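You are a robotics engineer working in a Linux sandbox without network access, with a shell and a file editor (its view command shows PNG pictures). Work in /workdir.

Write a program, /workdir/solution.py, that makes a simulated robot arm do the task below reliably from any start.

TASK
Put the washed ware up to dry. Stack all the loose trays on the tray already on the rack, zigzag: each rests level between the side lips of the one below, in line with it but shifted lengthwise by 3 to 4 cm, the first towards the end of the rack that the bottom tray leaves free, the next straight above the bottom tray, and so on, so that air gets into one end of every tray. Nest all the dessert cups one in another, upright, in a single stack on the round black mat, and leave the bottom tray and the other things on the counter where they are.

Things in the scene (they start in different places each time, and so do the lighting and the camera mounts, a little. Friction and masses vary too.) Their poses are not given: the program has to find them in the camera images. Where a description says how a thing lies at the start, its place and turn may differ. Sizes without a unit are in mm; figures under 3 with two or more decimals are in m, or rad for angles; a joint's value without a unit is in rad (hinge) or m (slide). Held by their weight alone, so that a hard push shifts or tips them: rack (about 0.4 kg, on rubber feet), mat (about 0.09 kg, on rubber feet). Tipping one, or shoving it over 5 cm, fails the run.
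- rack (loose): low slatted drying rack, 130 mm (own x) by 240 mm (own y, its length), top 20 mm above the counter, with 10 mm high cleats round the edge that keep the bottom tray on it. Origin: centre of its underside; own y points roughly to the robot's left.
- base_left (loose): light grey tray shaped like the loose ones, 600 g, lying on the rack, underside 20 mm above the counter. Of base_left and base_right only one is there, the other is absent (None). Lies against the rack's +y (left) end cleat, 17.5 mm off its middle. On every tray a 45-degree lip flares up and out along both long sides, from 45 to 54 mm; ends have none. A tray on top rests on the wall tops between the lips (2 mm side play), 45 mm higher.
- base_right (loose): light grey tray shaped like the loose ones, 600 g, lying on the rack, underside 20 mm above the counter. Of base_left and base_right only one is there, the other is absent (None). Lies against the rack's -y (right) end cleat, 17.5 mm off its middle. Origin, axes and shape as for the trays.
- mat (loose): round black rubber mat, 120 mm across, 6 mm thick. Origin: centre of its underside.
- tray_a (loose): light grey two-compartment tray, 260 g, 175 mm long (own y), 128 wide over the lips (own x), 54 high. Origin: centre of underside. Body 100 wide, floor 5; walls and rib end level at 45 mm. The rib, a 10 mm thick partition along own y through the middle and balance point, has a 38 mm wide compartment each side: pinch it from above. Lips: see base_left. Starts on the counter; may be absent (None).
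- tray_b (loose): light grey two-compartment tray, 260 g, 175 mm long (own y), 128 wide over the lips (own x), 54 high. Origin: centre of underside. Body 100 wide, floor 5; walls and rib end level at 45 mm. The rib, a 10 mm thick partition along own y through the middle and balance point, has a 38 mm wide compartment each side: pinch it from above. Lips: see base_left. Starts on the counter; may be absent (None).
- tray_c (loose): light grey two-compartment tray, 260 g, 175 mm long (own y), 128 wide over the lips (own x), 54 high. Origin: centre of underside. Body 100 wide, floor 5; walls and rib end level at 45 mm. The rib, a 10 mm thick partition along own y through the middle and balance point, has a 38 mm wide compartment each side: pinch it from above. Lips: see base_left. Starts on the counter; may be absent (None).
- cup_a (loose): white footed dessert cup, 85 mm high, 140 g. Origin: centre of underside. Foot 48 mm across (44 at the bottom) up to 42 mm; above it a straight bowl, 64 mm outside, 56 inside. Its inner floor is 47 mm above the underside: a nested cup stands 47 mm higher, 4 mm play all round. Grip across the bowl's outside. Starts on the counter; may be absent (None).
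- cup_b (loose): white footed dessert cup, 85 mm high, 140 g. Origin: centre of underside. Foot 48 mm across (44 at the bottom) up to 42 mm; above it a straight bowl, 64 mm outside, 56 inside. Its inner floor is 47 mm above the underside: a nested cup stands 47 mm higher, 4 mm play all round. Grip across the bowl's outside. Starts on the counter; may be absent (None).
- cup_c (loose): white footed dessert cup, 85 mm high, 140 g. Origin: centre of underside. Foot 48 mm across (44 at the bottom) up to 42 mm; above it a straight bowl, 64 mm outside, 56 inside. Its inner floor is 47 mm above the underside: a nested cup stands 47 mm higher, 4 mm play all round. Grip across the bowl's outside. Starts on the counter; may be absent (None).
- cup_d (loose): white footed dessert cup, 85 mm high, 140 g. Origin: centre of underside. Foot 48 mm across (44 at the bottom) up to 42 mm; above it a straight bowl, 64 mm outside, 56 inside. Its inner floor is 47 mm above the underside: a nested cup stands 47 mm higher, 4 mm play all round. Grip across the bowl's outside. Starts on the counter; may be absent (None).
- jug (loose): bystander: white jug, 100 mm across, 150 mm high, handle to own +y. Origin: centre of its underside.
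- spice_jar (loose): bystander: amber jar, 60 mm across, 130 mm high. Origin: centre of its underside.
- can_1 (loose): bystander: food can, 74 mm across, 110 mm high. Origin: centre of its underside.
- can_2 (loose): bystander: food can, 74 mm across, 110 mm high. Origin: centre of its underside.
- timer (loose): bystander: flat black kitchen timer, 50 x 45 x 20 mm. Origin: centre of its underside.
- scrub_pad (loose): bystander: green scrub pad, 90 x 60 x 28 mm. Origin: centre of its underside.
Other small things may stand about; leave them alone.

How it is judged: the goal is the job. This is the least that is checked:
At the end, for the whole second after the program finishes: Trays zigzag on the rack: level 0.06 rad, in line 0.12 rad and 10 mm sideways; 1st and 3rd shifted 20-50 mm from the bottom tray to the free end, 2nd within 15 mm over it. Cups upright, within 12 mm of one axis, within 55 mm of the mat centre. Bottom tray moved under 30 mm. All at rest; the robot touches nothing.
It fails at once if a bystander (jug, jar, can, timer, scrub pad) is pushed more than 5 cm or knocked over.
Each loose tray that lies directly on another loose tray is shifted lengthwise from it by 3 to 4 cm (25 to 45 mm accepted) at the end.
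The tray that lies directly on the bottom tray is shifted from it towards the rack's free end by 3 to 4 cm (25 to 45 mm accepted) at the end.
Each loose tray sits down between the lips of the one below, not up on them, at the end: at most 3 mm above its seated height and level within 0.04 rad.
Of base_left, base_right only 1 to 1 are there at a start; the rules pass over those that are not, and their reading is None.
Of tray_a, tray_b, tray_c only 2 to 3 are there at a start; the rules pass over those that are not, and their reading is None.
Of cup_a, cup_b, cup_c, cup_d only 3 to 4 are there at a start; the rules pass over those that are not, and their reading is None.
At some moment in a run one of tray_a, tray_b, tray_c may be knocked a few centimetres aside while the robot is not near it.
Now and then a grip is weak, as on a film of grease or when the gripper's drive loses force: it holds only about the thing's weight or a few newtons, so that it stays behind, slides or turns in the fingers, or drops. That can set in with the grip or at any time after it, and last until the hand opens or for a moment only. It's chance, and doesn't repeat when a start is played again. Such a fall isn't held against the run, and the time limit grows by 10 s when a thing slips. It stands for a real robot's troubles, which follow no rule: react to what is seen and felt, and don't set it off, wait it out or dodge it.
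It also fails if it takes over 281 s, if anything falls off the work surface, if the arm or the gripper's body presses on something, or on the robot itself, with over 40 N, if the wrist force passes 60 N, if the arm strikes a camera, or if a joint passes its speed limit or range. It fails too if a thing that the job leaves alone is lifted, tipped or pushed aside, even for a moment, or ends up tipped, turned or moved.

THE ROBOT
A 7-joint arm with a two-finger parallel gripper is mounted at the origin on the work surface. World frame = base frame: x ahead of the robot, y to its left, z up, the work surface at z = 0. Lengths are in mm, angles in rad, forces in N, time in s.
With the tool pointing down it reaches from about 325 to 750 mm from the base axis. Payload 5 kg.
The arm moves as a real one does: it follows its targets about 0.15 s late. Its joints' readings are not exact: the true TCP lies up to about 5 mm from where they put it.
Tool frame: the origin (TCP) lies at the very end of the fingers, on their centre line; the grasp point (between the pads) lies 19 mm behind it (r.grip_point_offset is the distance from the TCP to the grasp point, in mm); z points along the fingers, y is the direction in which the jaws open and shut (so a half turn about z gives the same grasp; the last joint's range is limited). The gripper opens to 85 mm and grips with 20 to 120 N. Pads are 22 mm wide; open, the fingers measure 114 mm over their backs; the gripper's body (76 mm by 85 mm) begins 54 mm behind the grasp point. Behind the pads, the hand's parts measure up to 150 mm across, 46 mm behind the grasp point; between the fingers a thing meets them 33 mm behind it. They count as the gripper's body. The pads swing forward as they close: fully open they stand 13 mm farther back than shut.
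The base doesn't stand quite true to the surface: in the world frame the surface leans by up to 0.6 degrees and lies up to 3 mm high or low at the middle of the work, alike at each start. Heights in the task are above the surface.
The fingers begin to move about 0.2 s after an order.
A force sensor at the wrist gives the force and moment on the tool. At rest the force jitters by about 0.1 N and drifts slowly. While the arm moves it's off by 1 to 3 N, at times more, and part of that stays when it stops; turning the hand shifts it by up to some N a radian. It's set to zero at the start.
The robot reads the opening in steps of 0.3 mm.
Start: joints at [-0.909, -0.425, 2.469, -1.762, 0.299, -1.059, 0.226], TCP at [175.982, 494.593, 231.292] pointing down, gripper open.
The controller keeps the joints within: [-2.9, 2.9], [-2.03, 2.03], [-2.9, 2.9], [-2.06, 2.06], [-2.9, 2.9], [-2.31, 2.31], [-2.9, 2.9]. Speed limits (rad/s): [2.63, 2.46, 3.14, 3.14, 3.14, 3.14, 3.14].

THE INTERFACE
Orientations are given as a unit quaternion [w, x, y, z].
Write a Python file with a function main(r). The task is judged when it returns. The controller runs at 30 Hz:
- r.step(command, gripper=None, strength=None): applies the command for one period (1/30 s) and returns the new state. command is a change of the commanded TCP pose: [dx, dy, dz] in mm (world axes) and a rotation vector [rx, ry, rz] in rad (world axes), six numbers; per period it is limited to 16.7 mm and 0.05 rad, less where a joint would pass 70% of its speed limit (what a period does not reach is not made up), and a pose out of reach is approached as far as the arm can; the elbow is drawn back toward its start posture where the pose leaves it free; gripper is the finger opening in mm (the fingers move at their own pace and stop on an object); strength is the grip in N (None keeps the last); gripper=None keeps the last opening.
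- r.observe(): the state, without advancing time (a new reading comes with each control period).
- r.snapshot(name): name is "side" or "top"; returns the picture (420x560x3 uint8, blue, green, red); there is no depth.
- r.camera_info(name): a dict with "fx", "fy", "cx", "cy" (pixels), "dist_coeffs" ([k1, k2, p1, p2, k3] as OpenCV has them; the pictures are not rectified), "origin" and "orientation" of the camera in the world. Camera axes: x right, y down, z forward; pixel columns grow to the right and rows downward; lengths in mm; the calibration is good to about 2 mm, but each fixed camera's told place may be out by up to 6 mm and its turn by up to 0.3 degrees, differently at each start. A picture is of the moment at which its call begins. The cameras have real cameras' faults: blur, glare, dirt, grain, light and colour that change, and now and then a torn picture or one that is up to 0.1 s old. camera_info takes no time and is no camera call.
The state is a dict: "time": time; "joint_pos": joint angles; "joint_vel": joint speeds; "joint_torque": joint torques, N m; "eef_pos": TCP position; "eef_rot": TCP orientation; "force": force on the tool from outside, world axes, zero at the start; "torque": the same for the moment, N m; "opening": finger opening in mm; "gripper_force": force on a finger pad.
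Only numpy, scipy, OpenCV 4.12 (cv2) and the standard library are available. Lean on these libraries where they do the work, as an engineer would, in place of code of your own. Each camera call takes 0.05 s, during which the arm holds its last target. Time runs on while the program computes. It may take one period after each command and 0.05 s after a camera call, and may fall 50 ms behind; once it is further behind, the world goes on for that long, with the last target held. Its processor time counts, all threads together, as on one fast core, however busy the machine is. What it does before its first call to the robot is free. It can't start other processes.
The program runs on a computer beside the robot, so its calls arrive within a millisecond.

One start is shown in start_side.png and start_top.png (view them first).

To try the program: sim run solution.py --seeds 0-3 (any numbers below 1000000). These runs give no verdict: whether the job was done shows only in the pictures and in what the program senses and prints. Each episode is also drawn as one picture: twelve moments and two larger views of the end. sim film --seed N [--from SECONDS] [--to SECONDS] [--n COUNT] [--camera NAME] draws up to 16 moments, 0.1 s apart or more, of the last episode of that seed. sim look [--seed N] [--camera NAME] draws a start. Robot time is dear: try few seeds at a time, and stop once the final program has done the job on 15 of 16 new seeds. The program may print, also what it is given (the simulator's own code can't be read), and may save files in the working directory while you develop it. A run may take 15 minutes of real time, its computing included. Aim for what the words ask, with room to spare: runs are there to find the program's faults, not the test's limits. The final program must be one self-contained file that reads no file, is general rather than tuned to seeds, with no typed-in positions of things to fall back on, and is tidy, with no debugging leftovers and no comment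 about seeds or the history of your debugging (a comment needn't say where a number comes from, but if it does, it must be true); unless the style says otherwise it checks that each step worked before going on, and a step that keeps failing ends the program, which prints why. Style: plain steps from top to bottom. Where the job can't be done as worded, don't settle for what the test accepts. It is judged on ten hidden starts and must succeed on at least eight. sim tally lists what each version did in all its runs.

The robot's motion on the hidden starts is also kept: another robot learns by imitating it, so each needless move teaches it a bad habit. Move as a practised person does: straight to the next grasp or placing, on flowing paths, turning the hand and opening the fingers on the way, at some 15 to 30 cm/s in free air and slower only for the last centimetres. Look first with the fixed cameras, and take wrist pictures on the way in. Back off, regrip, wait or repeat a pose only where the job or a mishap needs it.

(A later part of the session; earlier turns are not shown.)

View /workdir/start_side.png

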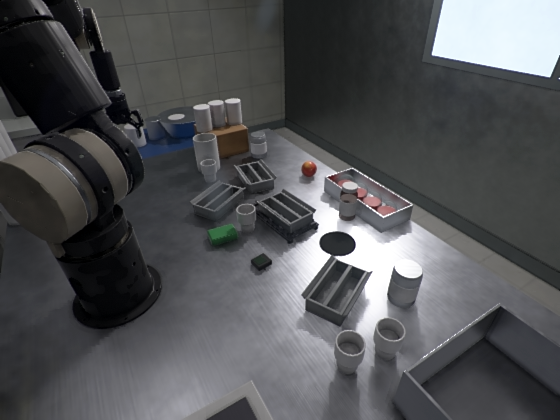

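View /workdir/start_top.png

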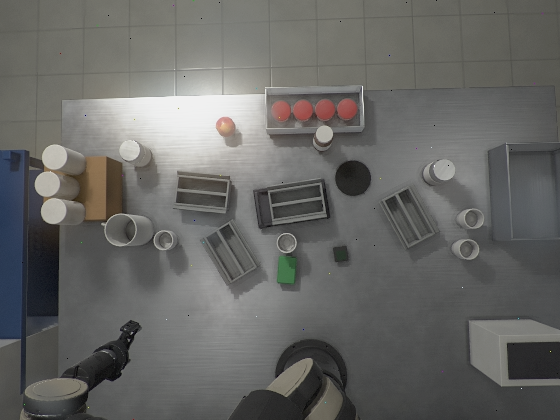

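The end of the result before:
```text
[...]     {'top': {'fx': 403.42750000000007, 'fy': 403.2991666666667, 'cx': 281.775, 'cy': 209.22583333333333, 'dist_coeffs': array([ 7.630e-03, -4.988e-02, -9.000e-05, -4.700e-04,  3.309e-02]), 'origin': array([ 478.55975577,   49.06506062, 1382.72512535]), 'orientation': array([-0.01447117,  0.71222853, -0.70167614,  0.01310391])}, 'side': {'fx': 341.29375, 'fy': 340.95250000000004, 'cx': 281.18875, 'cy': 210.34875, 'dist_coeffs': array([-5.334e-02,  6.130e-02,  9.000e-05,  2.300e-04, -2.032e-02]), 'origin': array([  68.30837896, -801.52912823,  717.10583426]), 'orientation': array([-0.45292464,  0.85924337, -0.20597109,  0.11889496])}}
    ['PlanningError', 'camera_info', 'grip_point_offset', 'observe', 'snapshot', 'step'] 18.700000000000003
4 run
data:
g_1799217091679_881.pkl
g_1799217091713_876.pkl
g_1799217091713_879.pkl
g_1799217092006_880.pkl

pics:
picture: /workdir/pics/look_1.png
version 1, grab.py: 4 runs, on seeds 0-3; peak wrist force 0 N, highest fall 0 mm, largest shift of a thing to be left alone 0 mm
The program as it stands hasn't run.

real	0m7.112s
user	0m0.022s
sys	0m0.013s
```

```bash
cd /workdir; cat > show.py <<'E'
import pickle,glob,cv2,numpy as np
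fs=sorted(glob.glob('data/g_*.pkl'))
for i,f in enumerate(fs):
    d=pickle.load(open(f,'rb'))
    t=np.median(d['top'],0).astype(np.uint8); s=np.median(d['side'],0).astype(np.uint8)
    cv2.imwrite(f'pics/t{i}.png',cv2.resize(t[70:350,40:540],None,fx=3,fy=3,interpolation=cv2.INTER_CUBIC))
    cv2.imwrite(f'pics/s{i}.png',cv2.resize(s[90:420,100:500],None,fx=3,fy=3,interpolation=cv2.INTER_CUBIC))
    cv2.imwrite(f'pics/r{i}.png',cv2.resize(d['top'][0][70:350,40:540],None,fx=3,fy=3,interpolation=cv2.INTER_CUBIC))
    print(d['info']['top']['origin'],[np.abs(a.astype(int)-t).mean().round(2) for a in d['top']])
E
python3 show.py
```

View /workdir/pics/t0.png

View /workdir/pics/s0.png

View /workdir/pics/r1.png

View /workdir/pics/t2.png

View /workdir/pics/t3.png

```text
[ 478.55975577   49.06506062 1382.72512535] [np.float64(0.9), np.float64(0.9), np.float64(0.9), np.float64(0.9), np.float64(0.91)]
[ 452.53540923   60.5215841  1366.55594535] [np.float64(0.63), np.float64(0.63), np.float64(0.62), np.float64(0.63), np.float64(0.63)]
[ 449.77598695   52.49560154 1349.70004964] [np.float64(2.77), np.float64(2.76), np.float64(2.73), np.float64(2.71), np.float64(2.85)]
[ 451.96175678   81.15099182 1348.38840797] [np.float64(0.57), np.float64(0.57), np.float64(0.57), np.float64(0.57), np.float64(0.57)]
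```

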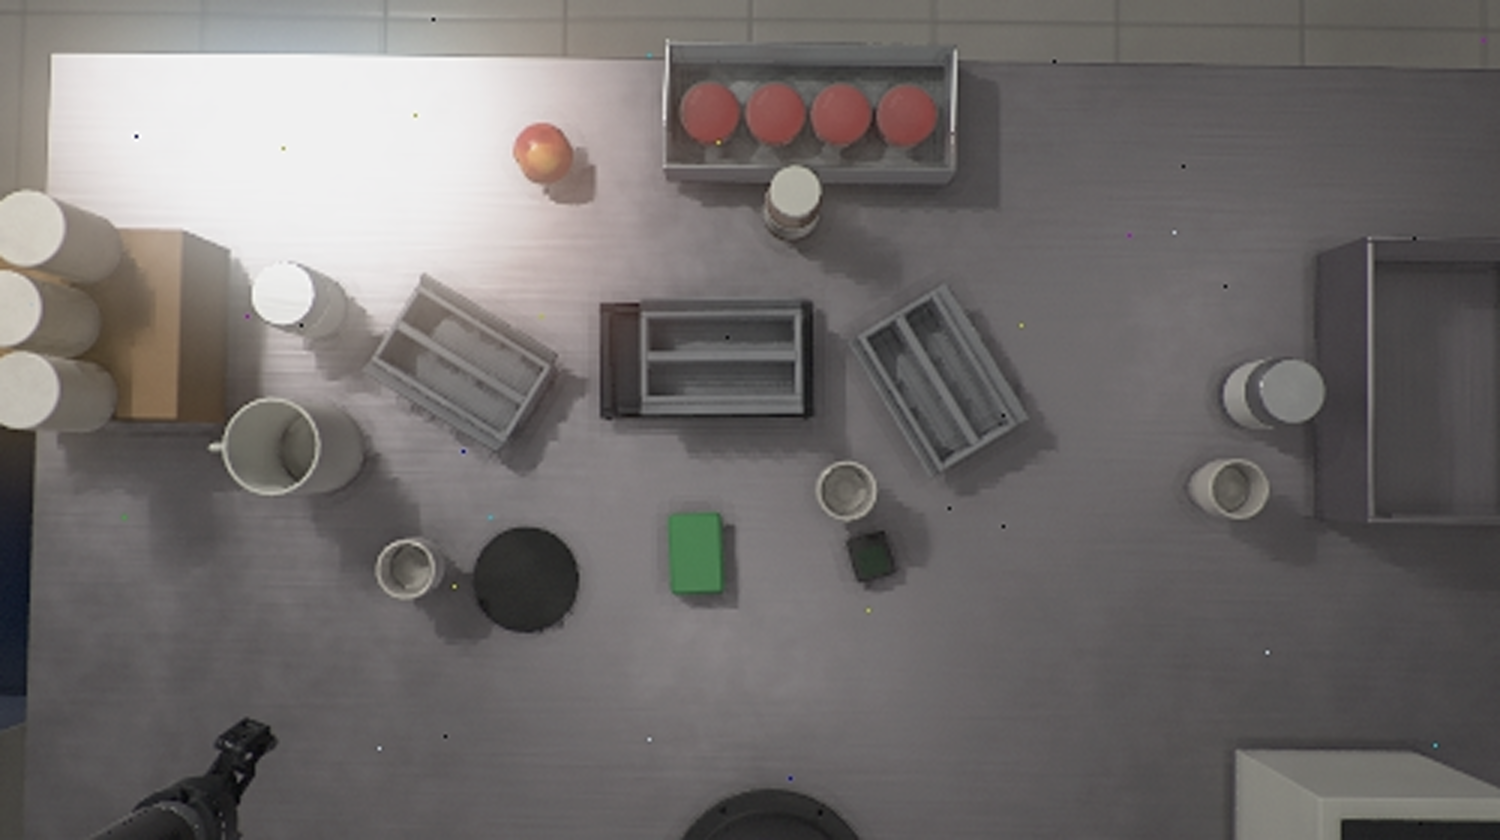

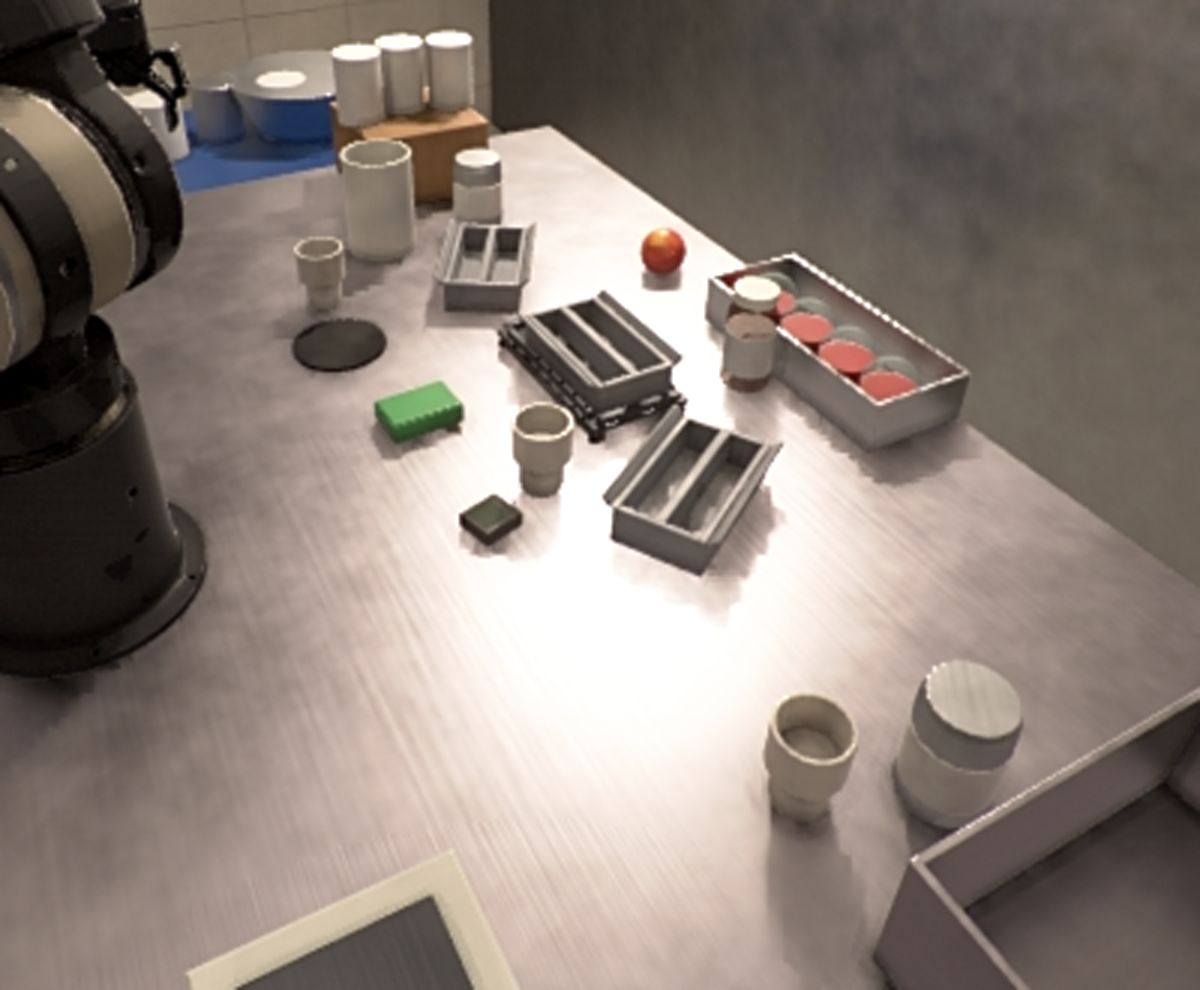

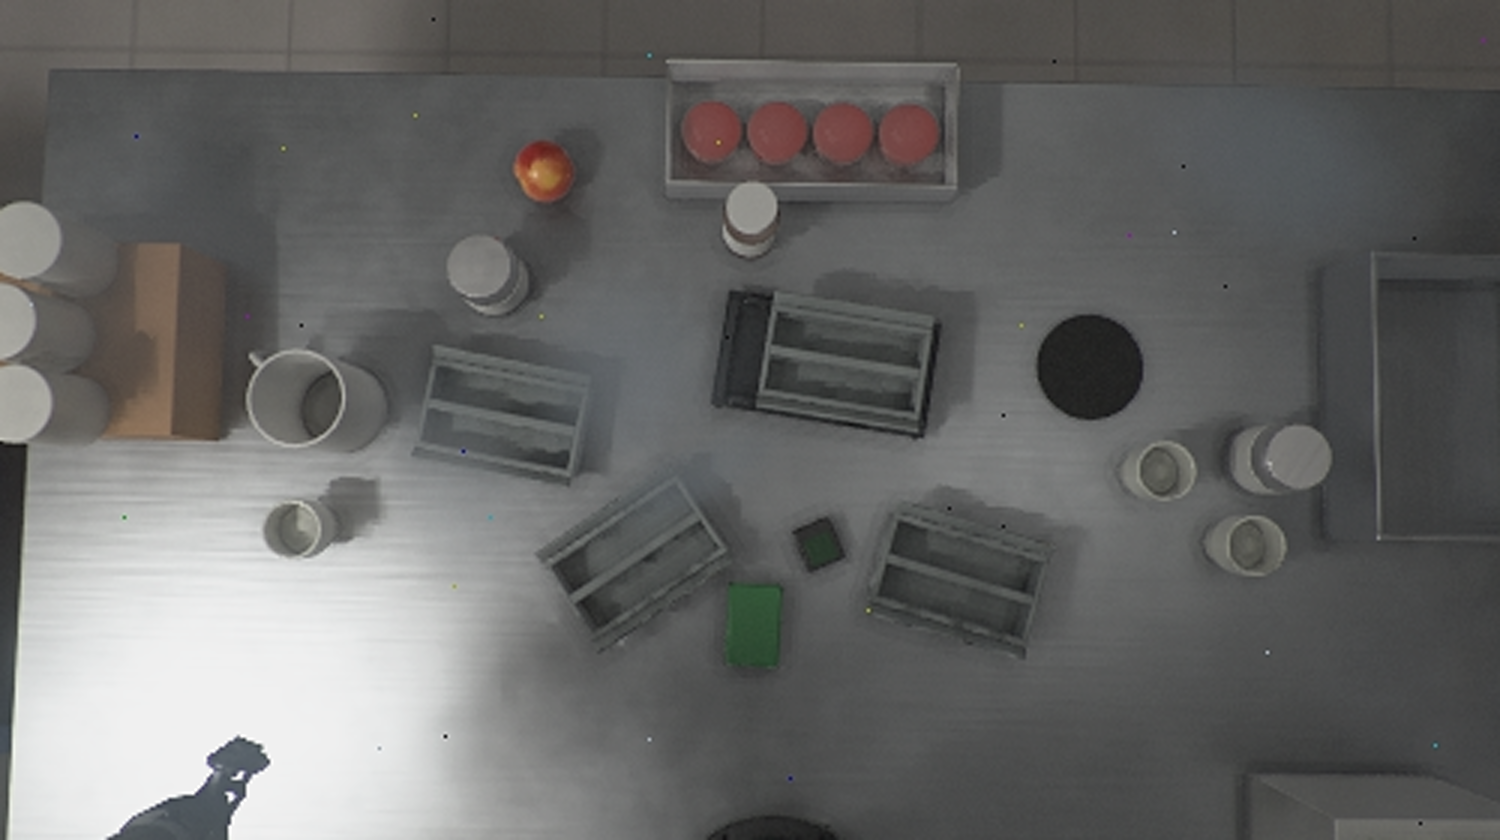

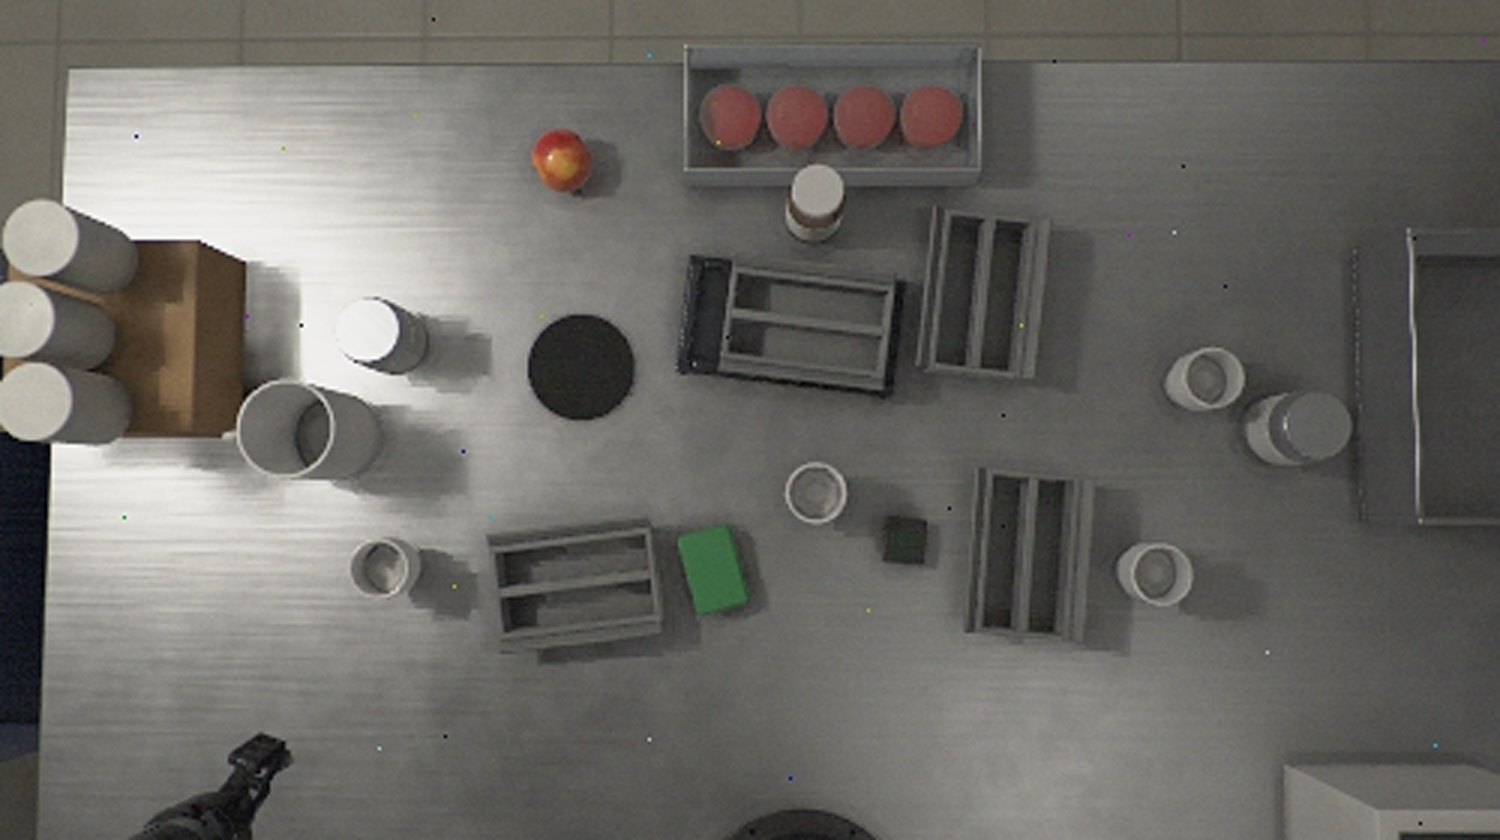

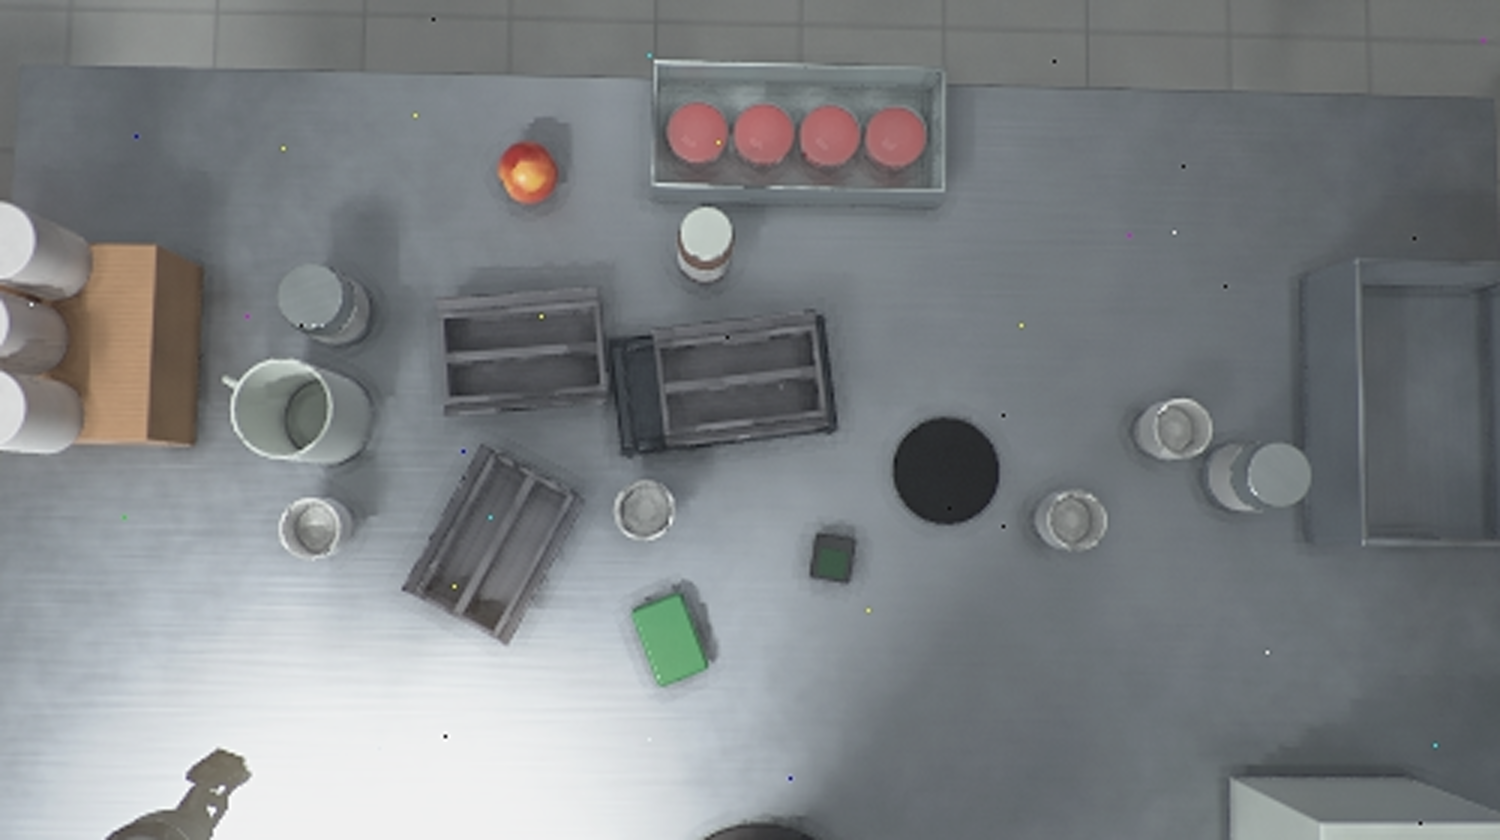

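```bash
cd /workdir; cat > grab.py <<'E'
import numpy as np, cv2, pickle, os, time
def main(r):
    s=r.observe()
    d={'state':s,'info':{n:r.camera_info(n) for n in('top','side')},'top':[],'side':[]}
    for i in range(3):
        for n in('top','side'):
            d[n].append(r.snapshot(n))
    pickle.dump(d,open('data/g_%d_%d.pkl'%(time.time()*1000,os.getpid()),'wb'))
E
sim run grab.py --seeds 4-19 | grep -c ran
cat > explore.py <<'E'
import numpy as np, cv2, pickle
from scipy.spatial.transform import Rotation as R
def main(r):
    s=r.observe(); log=[]; pics=[]
    p=s['eef_pos'].copy(); q=s['eef_rot']; 
    yaw=[2*np.arctan2(q[2],q[1])]
    def go(t,y,g=None,v=280):
        t=np.array(t,float); p0=p.copy(); y0=yaw[0]
        n=int(max(np.linalg.norm(t-p0)/v*1.5,abs(y-y0)/1.2*1.5,0.6)*30)
        for i in range(1,n+1+12):
            u=min(i/n,1);u=u*u*(3-2*u)
            pn=p0+(t-p0)*u; yn=y0+(y-y0)*u
            s=r.step([*(pn-p),0,0,yn-yaw[0]],gripper=g); p[:]=pn; yaw[0]=yn
            log.append((p.copy(),yn,s))
        pics.append((s,r.snapshot('top'),r.snapshot('side')))
        print(t,round(y,2),s['eef_pos'].round(1),s['joint_pos'].round(2),s['force'].round(2),s['torque'].round(3),s['opening'])
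    go([330,480,230],1.2)
    go([520,250,230],0.5,33)
    go([520,0,230],0,33)
    go([340,0,200],0,85)
    go([340,-300,200],-0.5,64)
    go([400,-560,200],-1.0,85)
    go([400,-560,200],0.5,0)
    go([600,-250,200],0,85)
    pickle.dump((log,pics,{n:r.camera_info(n) for n in('top','side')}),open('data/explore.pk','wb'))
E
sim run explore.py --seeds 0; ls pics
```

```text
16
seed 0: ran (16.8 s)
  peaks (forces smoothed over 0.04 s; joint_speed as a share of its limit): {'wrist_N': 6.56, 'joint_speed': 0.87}
  printed:
    [330. 480. 230.] 1.2 [327.5 482.3 231.7] [-1.33 -0.58  2.55 -1.52  0.34 -1.14 -0.05] [ 0.06  0.56 -0.19] [ 0.017  0.015 -0.002] 85.26
    [520. 250. 230.] 0.5 [519.1 251.8 230.4] [-1.8  -0.6   2.45 -1.55  0.41 -1.14  0.07] [ 0.77 -0.19  0.1 ] [-0.011 -0.012 -0.002] 32.928
    [520.   0. 230.] 0 [520.1   1.6 230.1] [-2.07 -0.46  2.35 -1.78  0.37 -1.06  0.14] [ 0.47 -0.7  -0.31] [-0.02  -0.01  -0.007] 32.928
    [340.   0. 200.] 0 [381.4  -2.4 209.1] [-1.91 -1.13  1.49 -2.06  1.13 -1.46 -0.81] [-0.   -1.13 -0.2 ] [ 0.002 -0.037 -0.007] 84.966
    [ 340. -300.  200.] -0.5 [ 380.4 -304.5  207.2] [-2.66 -0.95  1.81 -1.78  0.96 -1.28 -0.61] [ 0.55 -1.38 -0.29] [-0.035 -0.039 -0.013] 64.092
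    [ 400. -560.  200.] -1.0 [ 416.2 -433.   219.8] [-2.9  -0.91  2.02 -1.52  0.76 -1.18  0.04] [ 0.19 -1.68 -0.06] [ 0.022 -0.024 -0.011] 84.966
    [ 400. -560.  200.] 0.5 [ 414.4 -416.3  222.5] [-2.9  -0.81  2.01 -1.62  0.86 -1.12 -1.57] [ 0.47 -0.14 -0.04] [ 0.024  0.063 -0.   ] 0.0
    [ 600. -250.  200.] 0 [ 614.5 -105.7  223.5] [-2.3  -0.86  2.1  -1.48  0.69 -1.14 -0.26] [ 0.56 -0.92  0.07] [ 0.031  0.041 -0.002] 84.966
seed 0 drawn, picture: /workdir/pics/film_21_0.png
1 run
film_21_0.png
look_1.png
r0.png
r1.png
r2.png
r3.png
s0.png
s1.png
s2.png
s3.png
t0.png
t1.png
t2.png
t3.png
```

View /workdir/pics/film_21_0.png

```bash
cd /workdir; cat > a.py <<'E'
import pickle,cv2,numpy as np
log,pics,info=pickle.load(open('data/explore.pk','rb'))
cv2.imwrite('pics/a.png',np.vstack([np.hstack([p[1] for p in pics[i:i+4]]) for i in(0,4)]+[np.hstack([p[2] for p in pics[i:i+4]]) for i in(0,4)]))
np.set_printoptions(suppress=True,linewidth=200)
for p,y,s in log[::5]: print(round(s['time'],2),p.round(0),s['eef_pos'].round(0),s['joint_pos'].round(2),np.abs(s['joint_vel']).max().round(2),s['force'].round(1),round(s['opening']))
E
python3 a.py
```

View /workdir/pics/a.png

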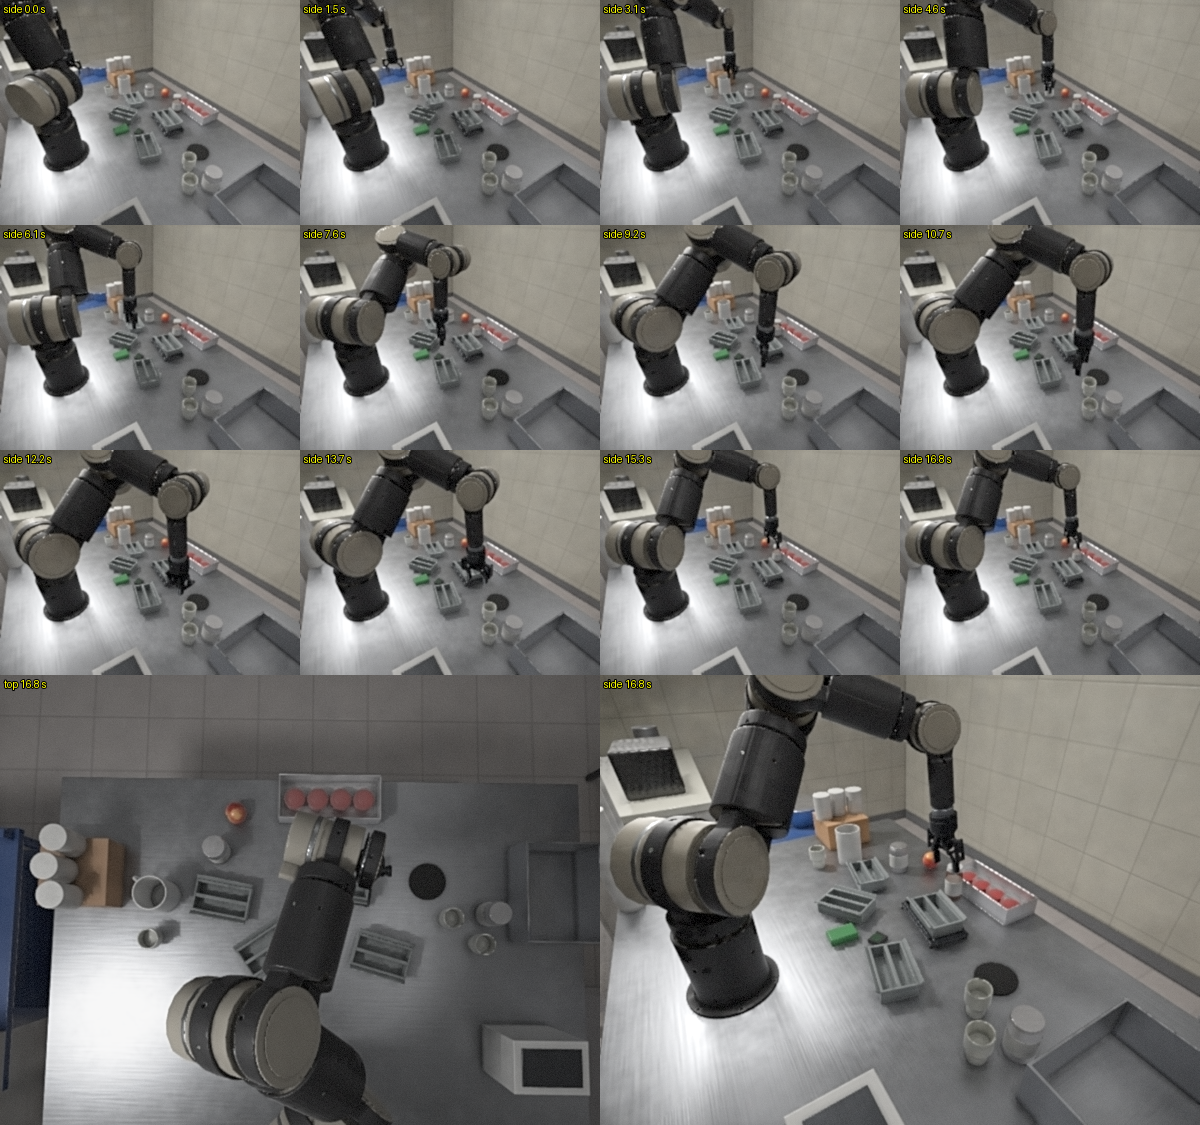

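```text
0.03 [177. 494. 231.] [176. 494. 231.] [-0.91 -0.42  2.47 -1.76  0.3  -1.06  0.23] 0.0 [ 0.3  0.1 -0.1] 85
0.2 [200. 492. 231.] [179. 495. 232.] [-0.92 -0.43  2.47 -1.76  0.3  -1.06  0.21] 0.19 [-1.7  0.5 -0.2] 85
0.37 [243. 488. 231.] [204. 494. 233.] [-0.99 -0.45  2.48 -1.73  0.31 -1.07  0.16] 0.64 [-1.5  1.2  0.7] 85
0.53 [290. 484. 230.] [250. 489. 232.] [-1.11 -0.49  2.51 -1.66  0.32 -1.09  0.08] 0.81 [-0.4  0.9 -1.4] 85
0.7 [323. 481. 230.] [298. 483. 231.] [-1.24 -0.54  2.53 -1.59  0.33 -1.12  0.01] 0.67 [-0.4 -0.1  0.1] 85
0.87 [330. 480. 230.] [329. 477. 228.] [-1.32 -0.58  2.55 -1.54  0.34 -1.14 -0.04] 0.27 [ 1.  -0.5 -0.6] 85
1.03 [330. 480. 230.] [332. 478. 229.] [-1.33 -0.58  2.55 -1.53  0.34 -1.14 -0.05] 0.06 [0.4 0.3 0.2] 85
1.2 [330. 480. 230.] [328. 482. 232.] [-1.33 -0.58  2.55 -1.52  0.34 -1.14 -0.05] 0.02 [ 0.1  0.6 -0.2] 85
1.47 [336. 473. 230.] [329. 481. 231.] [-1.33 -0.58  2.55 -1.52  0.34 -1.14 -0.05] 0.03 [-0.1  0.7  0. ] 85
1.63 [352. 453. 230.] [337. 470. 229.] [-1.34 -0.58  2.54 -1.54  0.35 -1.14 -0.04] 0.14 [-0.4  0.5  0.5] 69
1.8 [376. 425. 230.] [356. 448. 230.] [-1.37 -0.56  2.52 -1.57  0.35 -1.13 -0.03] 0.21 [-0.7  0.7 -0.3] 44
1.97 [404. 391. 230.] [381. 419. 231.] [-1.41 -0.55  2.5  -1.59  0.36 -1.12 -0.01] 0.3 [ 0.8 -0.4 -0.2] 33
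2.13 [434. 354. 230.] [410. 384. 231.] [-1.47 -0.54  2.47 -1.61  0.37 -1.11  0.  ] 0.4 [-0.2  0.3  0.4] 33
2.3 [463. 319. 230.] [440. 348. 231.] [-1.54 -0.55  2.45 -1.62  0.38 -1.11  0.01] 0.47 [0.1 0.9 0.6] 33
2.47 [489. 287. 230.] [469. 312. 231.] [-1.62 -0.56  2.44 -1.61  0.39 -1.12  0.03] 0.49 [0.5 0.1 0. ] 33
2.63 [509. 264. 230.] [494. 281. 231.] [-1.7  -0.58  2.43 -1.58  0.41 -1.13  0.04] 0.43 [ 0.5 -0.5 -0.1] 33
2.8 [519. 251. 230.] [513. 258. 230.] [-1.76 -0.6   2.43 -1.56  0.41 -1.14  0.05] 0.29 [ 1.5 -0.8 -0.8] 33
2.97 [520. 250. 230.] [520. 248. 230.] [-1.79 -0.61  2.44 -1.55  0.42 -1.14  0.06] 0.06 [ 1.  -0.5  0.4] 33
3.13 [520. 250. 230.] [520. 251. 230.] [-1.8  -0.6   2.45 -1.55  0.41 -1.14  0.07] 0.04 [ 0.5 -0.1 -0.4] 33
3.4 [520. 250. 230.] [519. 252. 230.] [-1.8  -0.6   2.46 -1.55  0.4  -1.14  0.07] 0.02 [ 0.4 -0.4  0.1] 33
3.57 [520. 235. 230.] [520. 248. 230.] [-1.8  -0.6   2.46 -1.55  0.4  -1.14  0.08] 0.1 [ 0.6 -0.2  0.2] 33
3.73 [520. 204. 230.] [519. 230. 229.] [-1.81 -0.58  2.45 -1.58  0.4  -1.13  0.09] 0.27 [ 0.5  0.4 -0.3] 33
3.9 [520. 162. 230.] [520. 196. 231.] [-1.83 -0.55  2.43 -1.63  0.39 -1.11  0.1 ] 0.33 [ 0.8 -0.6 -1. ] 33
4.07 [520. 116. 230.] [520. 154. 231.] [-1.86 -0.51  2.4  -1.69  0.39 -1.09  0.11] 0.31 [ 0.6 -0.7  1.3] 33
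4.23 [520.  70. 230.] [520. 108. 231.] [-1.9  -0.49  2.37 -1.73  0.38 -1.07  0.12] 0.31 [ 0.6 -1.5  0.4] 33
4.4 [520.  32. 230.] [520.  63. 231.] [-1.96 -0.47  2.35 -1.76  0.38 -1.06  0.13] 0.36 [-0.2 -0.4  0. ] 33
4.57 [520.   7. 230.] [520.  26. 231.] [-2.02 -0.47  2.34 -1.77  0.38 -1.06  0.13] 0.31 [ 1.2 -0.9 -0.6] 33
4.73 [520.   0. 230.] [520.   4. 230.] [-2.06 -0.47  2.34 -1.78  0.38 -1.06  0.13] 0.15 [ 1.  -1.8  0.2] 33
4.9 [520.   0. 230.] [520.  -0. 230.] [-2.07 -0.47  2.34 -1.78  0.38 -1.06  0.14] 0.05 [ 0.8 -0.6 -0.2] 33
5.07 [520.   0. 230.] [520.   1. 230.] [-2.07 -0.46  2.35 -1.78  0.37 -1.06  0.14] 0.03 [ 0.6 -0.9 -0.3] 33
5.33 [511.   0. 228.] [519.   0. 230.] [-2.07 -0.46  2.35 -1.78  0.37 -1.06  0.15] 0.1 [ 1.2 -0.6  0. ] 33
5.5 [479.   0. 223.] [504.  -5. 225.] [-2.03 -0.43  2.33 -1.84  0.35 -1.03  0.17] 0.64 [ 0.7 -1.4 -0.1] 46
5.67 [435.   0. 216.] [470.  -6. 221.] [-1.89 -0.34  2.23 -1.98  0.31 -0.98  0.2 ] 1.23 [ 1.8 -1.8  0.8] 71
5.83 [389.   0. 208.] [436.  15. 219.] [-1.73 -0.36  1.99 -2.05  0.49 -0.98 -0.02] 1.9 [ 1.2 -0.3 -0. ] 85
6.0 [354.   0. 202.] [408.   5. 214.] [-1.75 -0.66  1.78 -2.06  0.77 -1.1  -0.35] 2.14 [ 1.6 -0.   0.6] 85
6.17 [340.   0. 200.] [386.  -6. 208.] [-1.84 -0.99  1.6  -2.06  1.01 -1.31 -0.65] 1.73 [-0.3 -0.6  0.3] 85
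6.33 [340.   0. 200.] [380. -20. 204.] [-1.91 -1.18  1.5  -2.06  1.12 -1.44 -0.78] 0.39 [ 0.3 -2.  -0. ] 85
6.5 [340.   0. 200.] [380.  -8. 206.] [-1.91 -1.16  1.49 -2.06  1.13 -1.46 -0.8 ] 0.4 [-0.2 -0.7 -0.5] 85
6.77 [340.  -3. 200.] [382.  -2. 210.] [-1.91 -1.13  1.49 -2.06  1.13 -1.46 -0.81] 0.19 [ 0.5 -0.8 -0.2] 85
6.93 [340. -22. 200.] [381. -11. 207.] [-1.93 -1.16  1.49 -2.06  1.13 -1.46 -0.81] 0.2 [0.7 0.3 0.3] 77
7.1 [340. -54. 200.] [380. -34. 206.] [-1.98 -1.14  1.5  -2.06  1.13 -1.45 -0.82] 0.43 [1.  0.2 0.5] 64
7.27 [340. -95. 200.] [376. -67. 206.] [-2.06 -1.12  1.52 -2.06  1.12 -1.43 -0.83] 0.58 [-0.3  0.2 -0.3] 64
7.43 [ 340. -141.  200.] [ 375. -108.  206.] [-2.17 -1.1   1.54 -2.04  1.11 -1.41 -0.83] 0.7 [ 0.5  0.  -0.1] 64
7.6 [ 340. -187.  200.] [ 375. -154.  206.] [-2.29 -1.09  1.57 -2.    1.1  -1.4  -0.83] 0.76 [ 0.7 -0.6 -0.7] 64
7.77 [ 340. -230.  200.] [ 375. -200.  206.] [-2.42 -1.08  1.61 -1.95  1.09 -1.39 -0.81] 0.73 [ 0.2 -0.6  0. ] 64
7.93 [ 340. -266.  200.] [ 374. -243.  205.] [-2.53 -1.07  1.65 -1.88  1.08 -1.38 -0.78] 0.62 [0.5 0.2 0.5] 64
8.1 [ 340. -291.  200.] [ 372. -278.  205.] [-2.62 -1.06  1.69 -1.83  1.06 -1.37 -0.74] 0.43 [ 0.8 -1.2  0.4] 64
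8.27 [ 340. -300.  200.] [ 372. -300.  205.] [-2.67 -1.03  1.73 -1.79  1.03 -1.35 -0.69] 0.25 [ 0.5 -1.6 -0.3] 64
8.43 [ 340. -300.  200.] [ 376. -306.  206.] [-2.68 -1.    1.77 -1.78  1.   -1.32 -0.65] 0.23 [ 0.2 -1.7 -0. ] 64
8.6 [ 340. -300.  200.] [ 380. -305.  207.] [-2.67 -0.96  1.8  -1.78  0.97 -1.29 -0.62] 0.19 [ 0.8 -1.2 -0.1] 64
8.87 [ 341. -304.  200.] [ 380. -305.  207.] [-2.66 -0.92  1.83 -1.79  0.93 -1.26 -0.59] 0.11 [ 0.5 -0.9 -0.3] 64
9.03 [ 346. -325.  200.] [ 382. -312.  206.] [-2.68 -0.91  1.86 -1.77  0.91 -1.25 -0.56] 0.31 [ 0.4 -1.   0.8] 72
9.2 [ 354. -359.  200.] [ 389. -335.  207.] [-2.74 -0.9   1.91 -1.71  0.88 -1.24 -0.49] 0.55 [ 0.6 -1.2 -0.5] 85
9.37 [ 364. -402.  200.] [ 397. -371.  207.] [-2.85 -0.9   1.98 -1.61  0.85 -1.25 -0.4 ] 0.66 [ 1.3 -1.6 -0. ] 85
9.53 [ 374. -449.  200.] [ 399. -395.  208.] [-2.9  -0.91  2.01 -1.56  0.83 -1.25 -0.3 ] 0.61 [-4.2 -4.1 -1.9] 85
9.7 [ 384. -493.  200.] [ 406. -406.  212.] [-2.9  -0.91  2.01 -1.54  0.81 -1.23 -0.2 ] 0.61 [ 0.7 -1.4 -0.2] 85
9.87 [ 393. -529.  200.] [ 410. -418.  215.] [-2.9  -0.91  2.01 -1.53  0.79 -1.21 -0.1 ] 0.54 [ 0.1 -1.6 -0.3] 85
10.03 [ 398. -553.  200.] [ 414. -426.  218.] [-2.9  -0.91  2.01 -1.52  0.77 -1.19 -0.02] 0.39 [ 0.5 -0.6 -0.7] 85
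10.2 [ 400. -560.  200.] [ 415. -431.  219.] [-2.9  -0.91  2.01 -1.52  0.76 -1.18  0.03] 0.17 [ 0.3 -1.5 -0.3] 85
10.37 [ 400. -560.  200.] [ 416. -433.  219.] [-2.9  -0.91  2.02 -1.52  0.76 -1.18  0.04] 0.04 [ 0.2 -1.7 -0. ] 85
10.53 [ 400. -560.  200.] [ 416. -433.  220.] [-2.9  -0.91  2.02 -1.52  0.76 -1.18  0.04] 0.01 [ 0.5 -1.4 -0.1] 85
10.8 [ 400. -560.  200.] [ 416. -433.  220.] [-2.9  -0.91  2.02 -1.52  0.76 -1.18  0.04] 0.08 [ 0.1 -1.6 -0.2] 85
10.97 [ 400. -560.  200.] [ 416. -434.  219.] [-2.9  -0.9   2.02 -1.52  0.75 -1.17  0.01] 0.34 [ 0.5 -1.3 -0.2] 73
11.13 [ 400. -560.  200.] [ 416. -434.  219.] [-2.89 -0.88  2.04 -1.54  0.73 -1.15 -0.07] 0.61 [ 0.3 -2.  -0.1] 49
11.3 [ 400. -560.  200.] [ 416. -433.  220.] [-2.89 -0.85  2.07 -1.56  0.71 -1.12 -0.19] 0.83 [ 0.1 -1.8  0.3] 22
11.47 [ 400. -560.  200.] [ 418. -432.  220.] [-2.89 -0.81  2.09 -1.58  0.69 -1.09 -0.35] 1.14 [ 0.7 -1.1 -1.2] 0
11.63 [ 400. -560.  200.] [ 420. -430.  222.] [-2.9  -0.81  2.07 -1.59  0.74 -1.09 -0.59] 1.65 [ 1.  -1.2  1. ] 0
11.8 [ 400. -560.  200.] [ 416. -433.  220.] [-2.9  -0.85  2.02 -1.59  0.8  -1.11 -0.84] 1.37 [ 0.5 -1.3  0.3] 0
11.97 [ 400. -560.  200.] [ 416. -428.  218.] [-2.9  -0.84  2.02 -1.6   0.82 -1.11 -1.06] 1.22 [ 0.8 -0.8 -0.7] 0
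12.13 [ 400. -560.  200.] [ 416. -424.  221.] [-2.9  -0.83  2.01 -1.61  0.84 -1.11 -1.25] 1.04 [ 0.7 -0.8 -0.4] 0
12.3 [ 400. -560.  200.] [ 416. -421.  222.] [-2.9  -0.82  2.01 -1.62  0.85 -1.11 -1.41] 0.8 [ 0.2 -0.1 -0.4] 0
12.47 [ 400. -560.  200.] [ 415. -418.  222.] [-2.9  -0.81  2.01 -1.62  0.85 -1.11 -1.51] 0.48 [0.3 0.3 0.1] 0
12.63 [ 400. -560.  200.] [ 415. -416.  223.] [-2.9  -0.81  2.01 -1.62  0.86 -1.12 -1.56] 0.13 [ 0.4 -0.1  0.4] 0
12.8 [ 400. -560.  200.] [ 415. -416.  223.] [-2.9  -0.81  2.01 -1.62  0.86 -1.12 -1.57] 0.02 [ 0.6 -0.   0.1] 0
13.07 [ 400. -560.  200.] [ 414. -416.  222.] [-2.9  -0.81  2.01 -1.62  0.86 -1.12 -1.57] 0.0 [ 0.9 -0.2 -0. ] 0
13.23 [ 406. -551.  200.] [ 414. -415.  222.] [-2.9  -0.81  2.01 -1.63  0.86 -1.12 -1.57] 0.14 [ 0.5 -0.4 -0.2] 0
13.4 [ 418. -532.  200.] [ 420. -405.  222.] [-2.87 -0.8   2.01 -1.64  0.85 -1.11 -1.52] 0.38 [ 0.2 -0.7 -0.1] 23
13.57 [ 436. -504.  200.] [ 435. -383.  222.] [-2.8  -0.79  2.   -1.66  0.84 -1.09 -1.44] 0.57 [-0.2 -0.3 -0.2] 48
13.73 [ 458. -470.  200.] [ 454. -354.  223.] [-2.72 -0.79  1.99 -1.68  0.83 -1.08 -1.33] 0.71 [-0.  -0.3  0.3] 72
13.9 [ 482. -432.  200.] [ 477. -319.  223.] [-2.63 -0.8   1.98 -1.69  0.83 -1.08 -1.21] 0.82 [-0.4 -1.4  0.2] 85
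14.07 [ 508. -393.  200.] [ 501. -281.  223.] [-2.54 -0.81  1.96 -1.69  0.83 -1.08 -1.06] 0.89 [0.7 0.3 0.8] 85
14.23 [ 533. -355.  200.] [ 527. -242.  223.] [-2.46 -0.84  1.96 -1.67  0.83 -1.09 -0.91] 0.93 [ 0.2 -0.5 -0.3] 85
14.4 [ 556. -319.  200.] [ 551. -204.  223.] [-2.4  -0.86  1.96 -1.63  0.82 -1.11 -0.75] 0.9 [ 1.3 -1.7 -0.2] 85
14.57 [ 575. -289.  200.] [ 573. -169.  223.] [-2.35 -0.89  1.98 -1.59  0.81 -1.13 -0.61] 0.83 [ 1.  -1.1  0.4] 85
14.73 [ 590. -266.  200.] [ 592. -140.  222.] [-2.32 -0.9   1.99 -1.54  0.8  -1.15 -0.48] 0.69 [ 0.7 -0.8  0.3] 85
14.9 [ 599. -252.  200.] [ 606. -119.  222.] [-2.31 -0.91  2.02 -1.5   0.78 -1.16 -0.38] 0.5 [ 0.3 -0.8 -0.4] 85
15.07 [ 600. -250.  200.] [ 612. -108.  221.] [-2.3  -0.91  2.05 -1.48  0.75 -1.16 -0.31] 0.26 [ 0.5 -0.1  0.2] 85
15.23 [ 600. -250.  200.] [ 614. -105.  222.] [-2.3  -0.89  2.07 -1.48  0.72 -1.15 -0.28] 0.18 [ 0.9 -0.9 -0.1] 85
15.4 [ 600. -250.  200.] [ 615. -106.  224.] [-2.3  -0.86  2.1  -1.48  0.69 -1.14 -0.26] 0.17 [ 0.6 -0.9  0.1] 85
```

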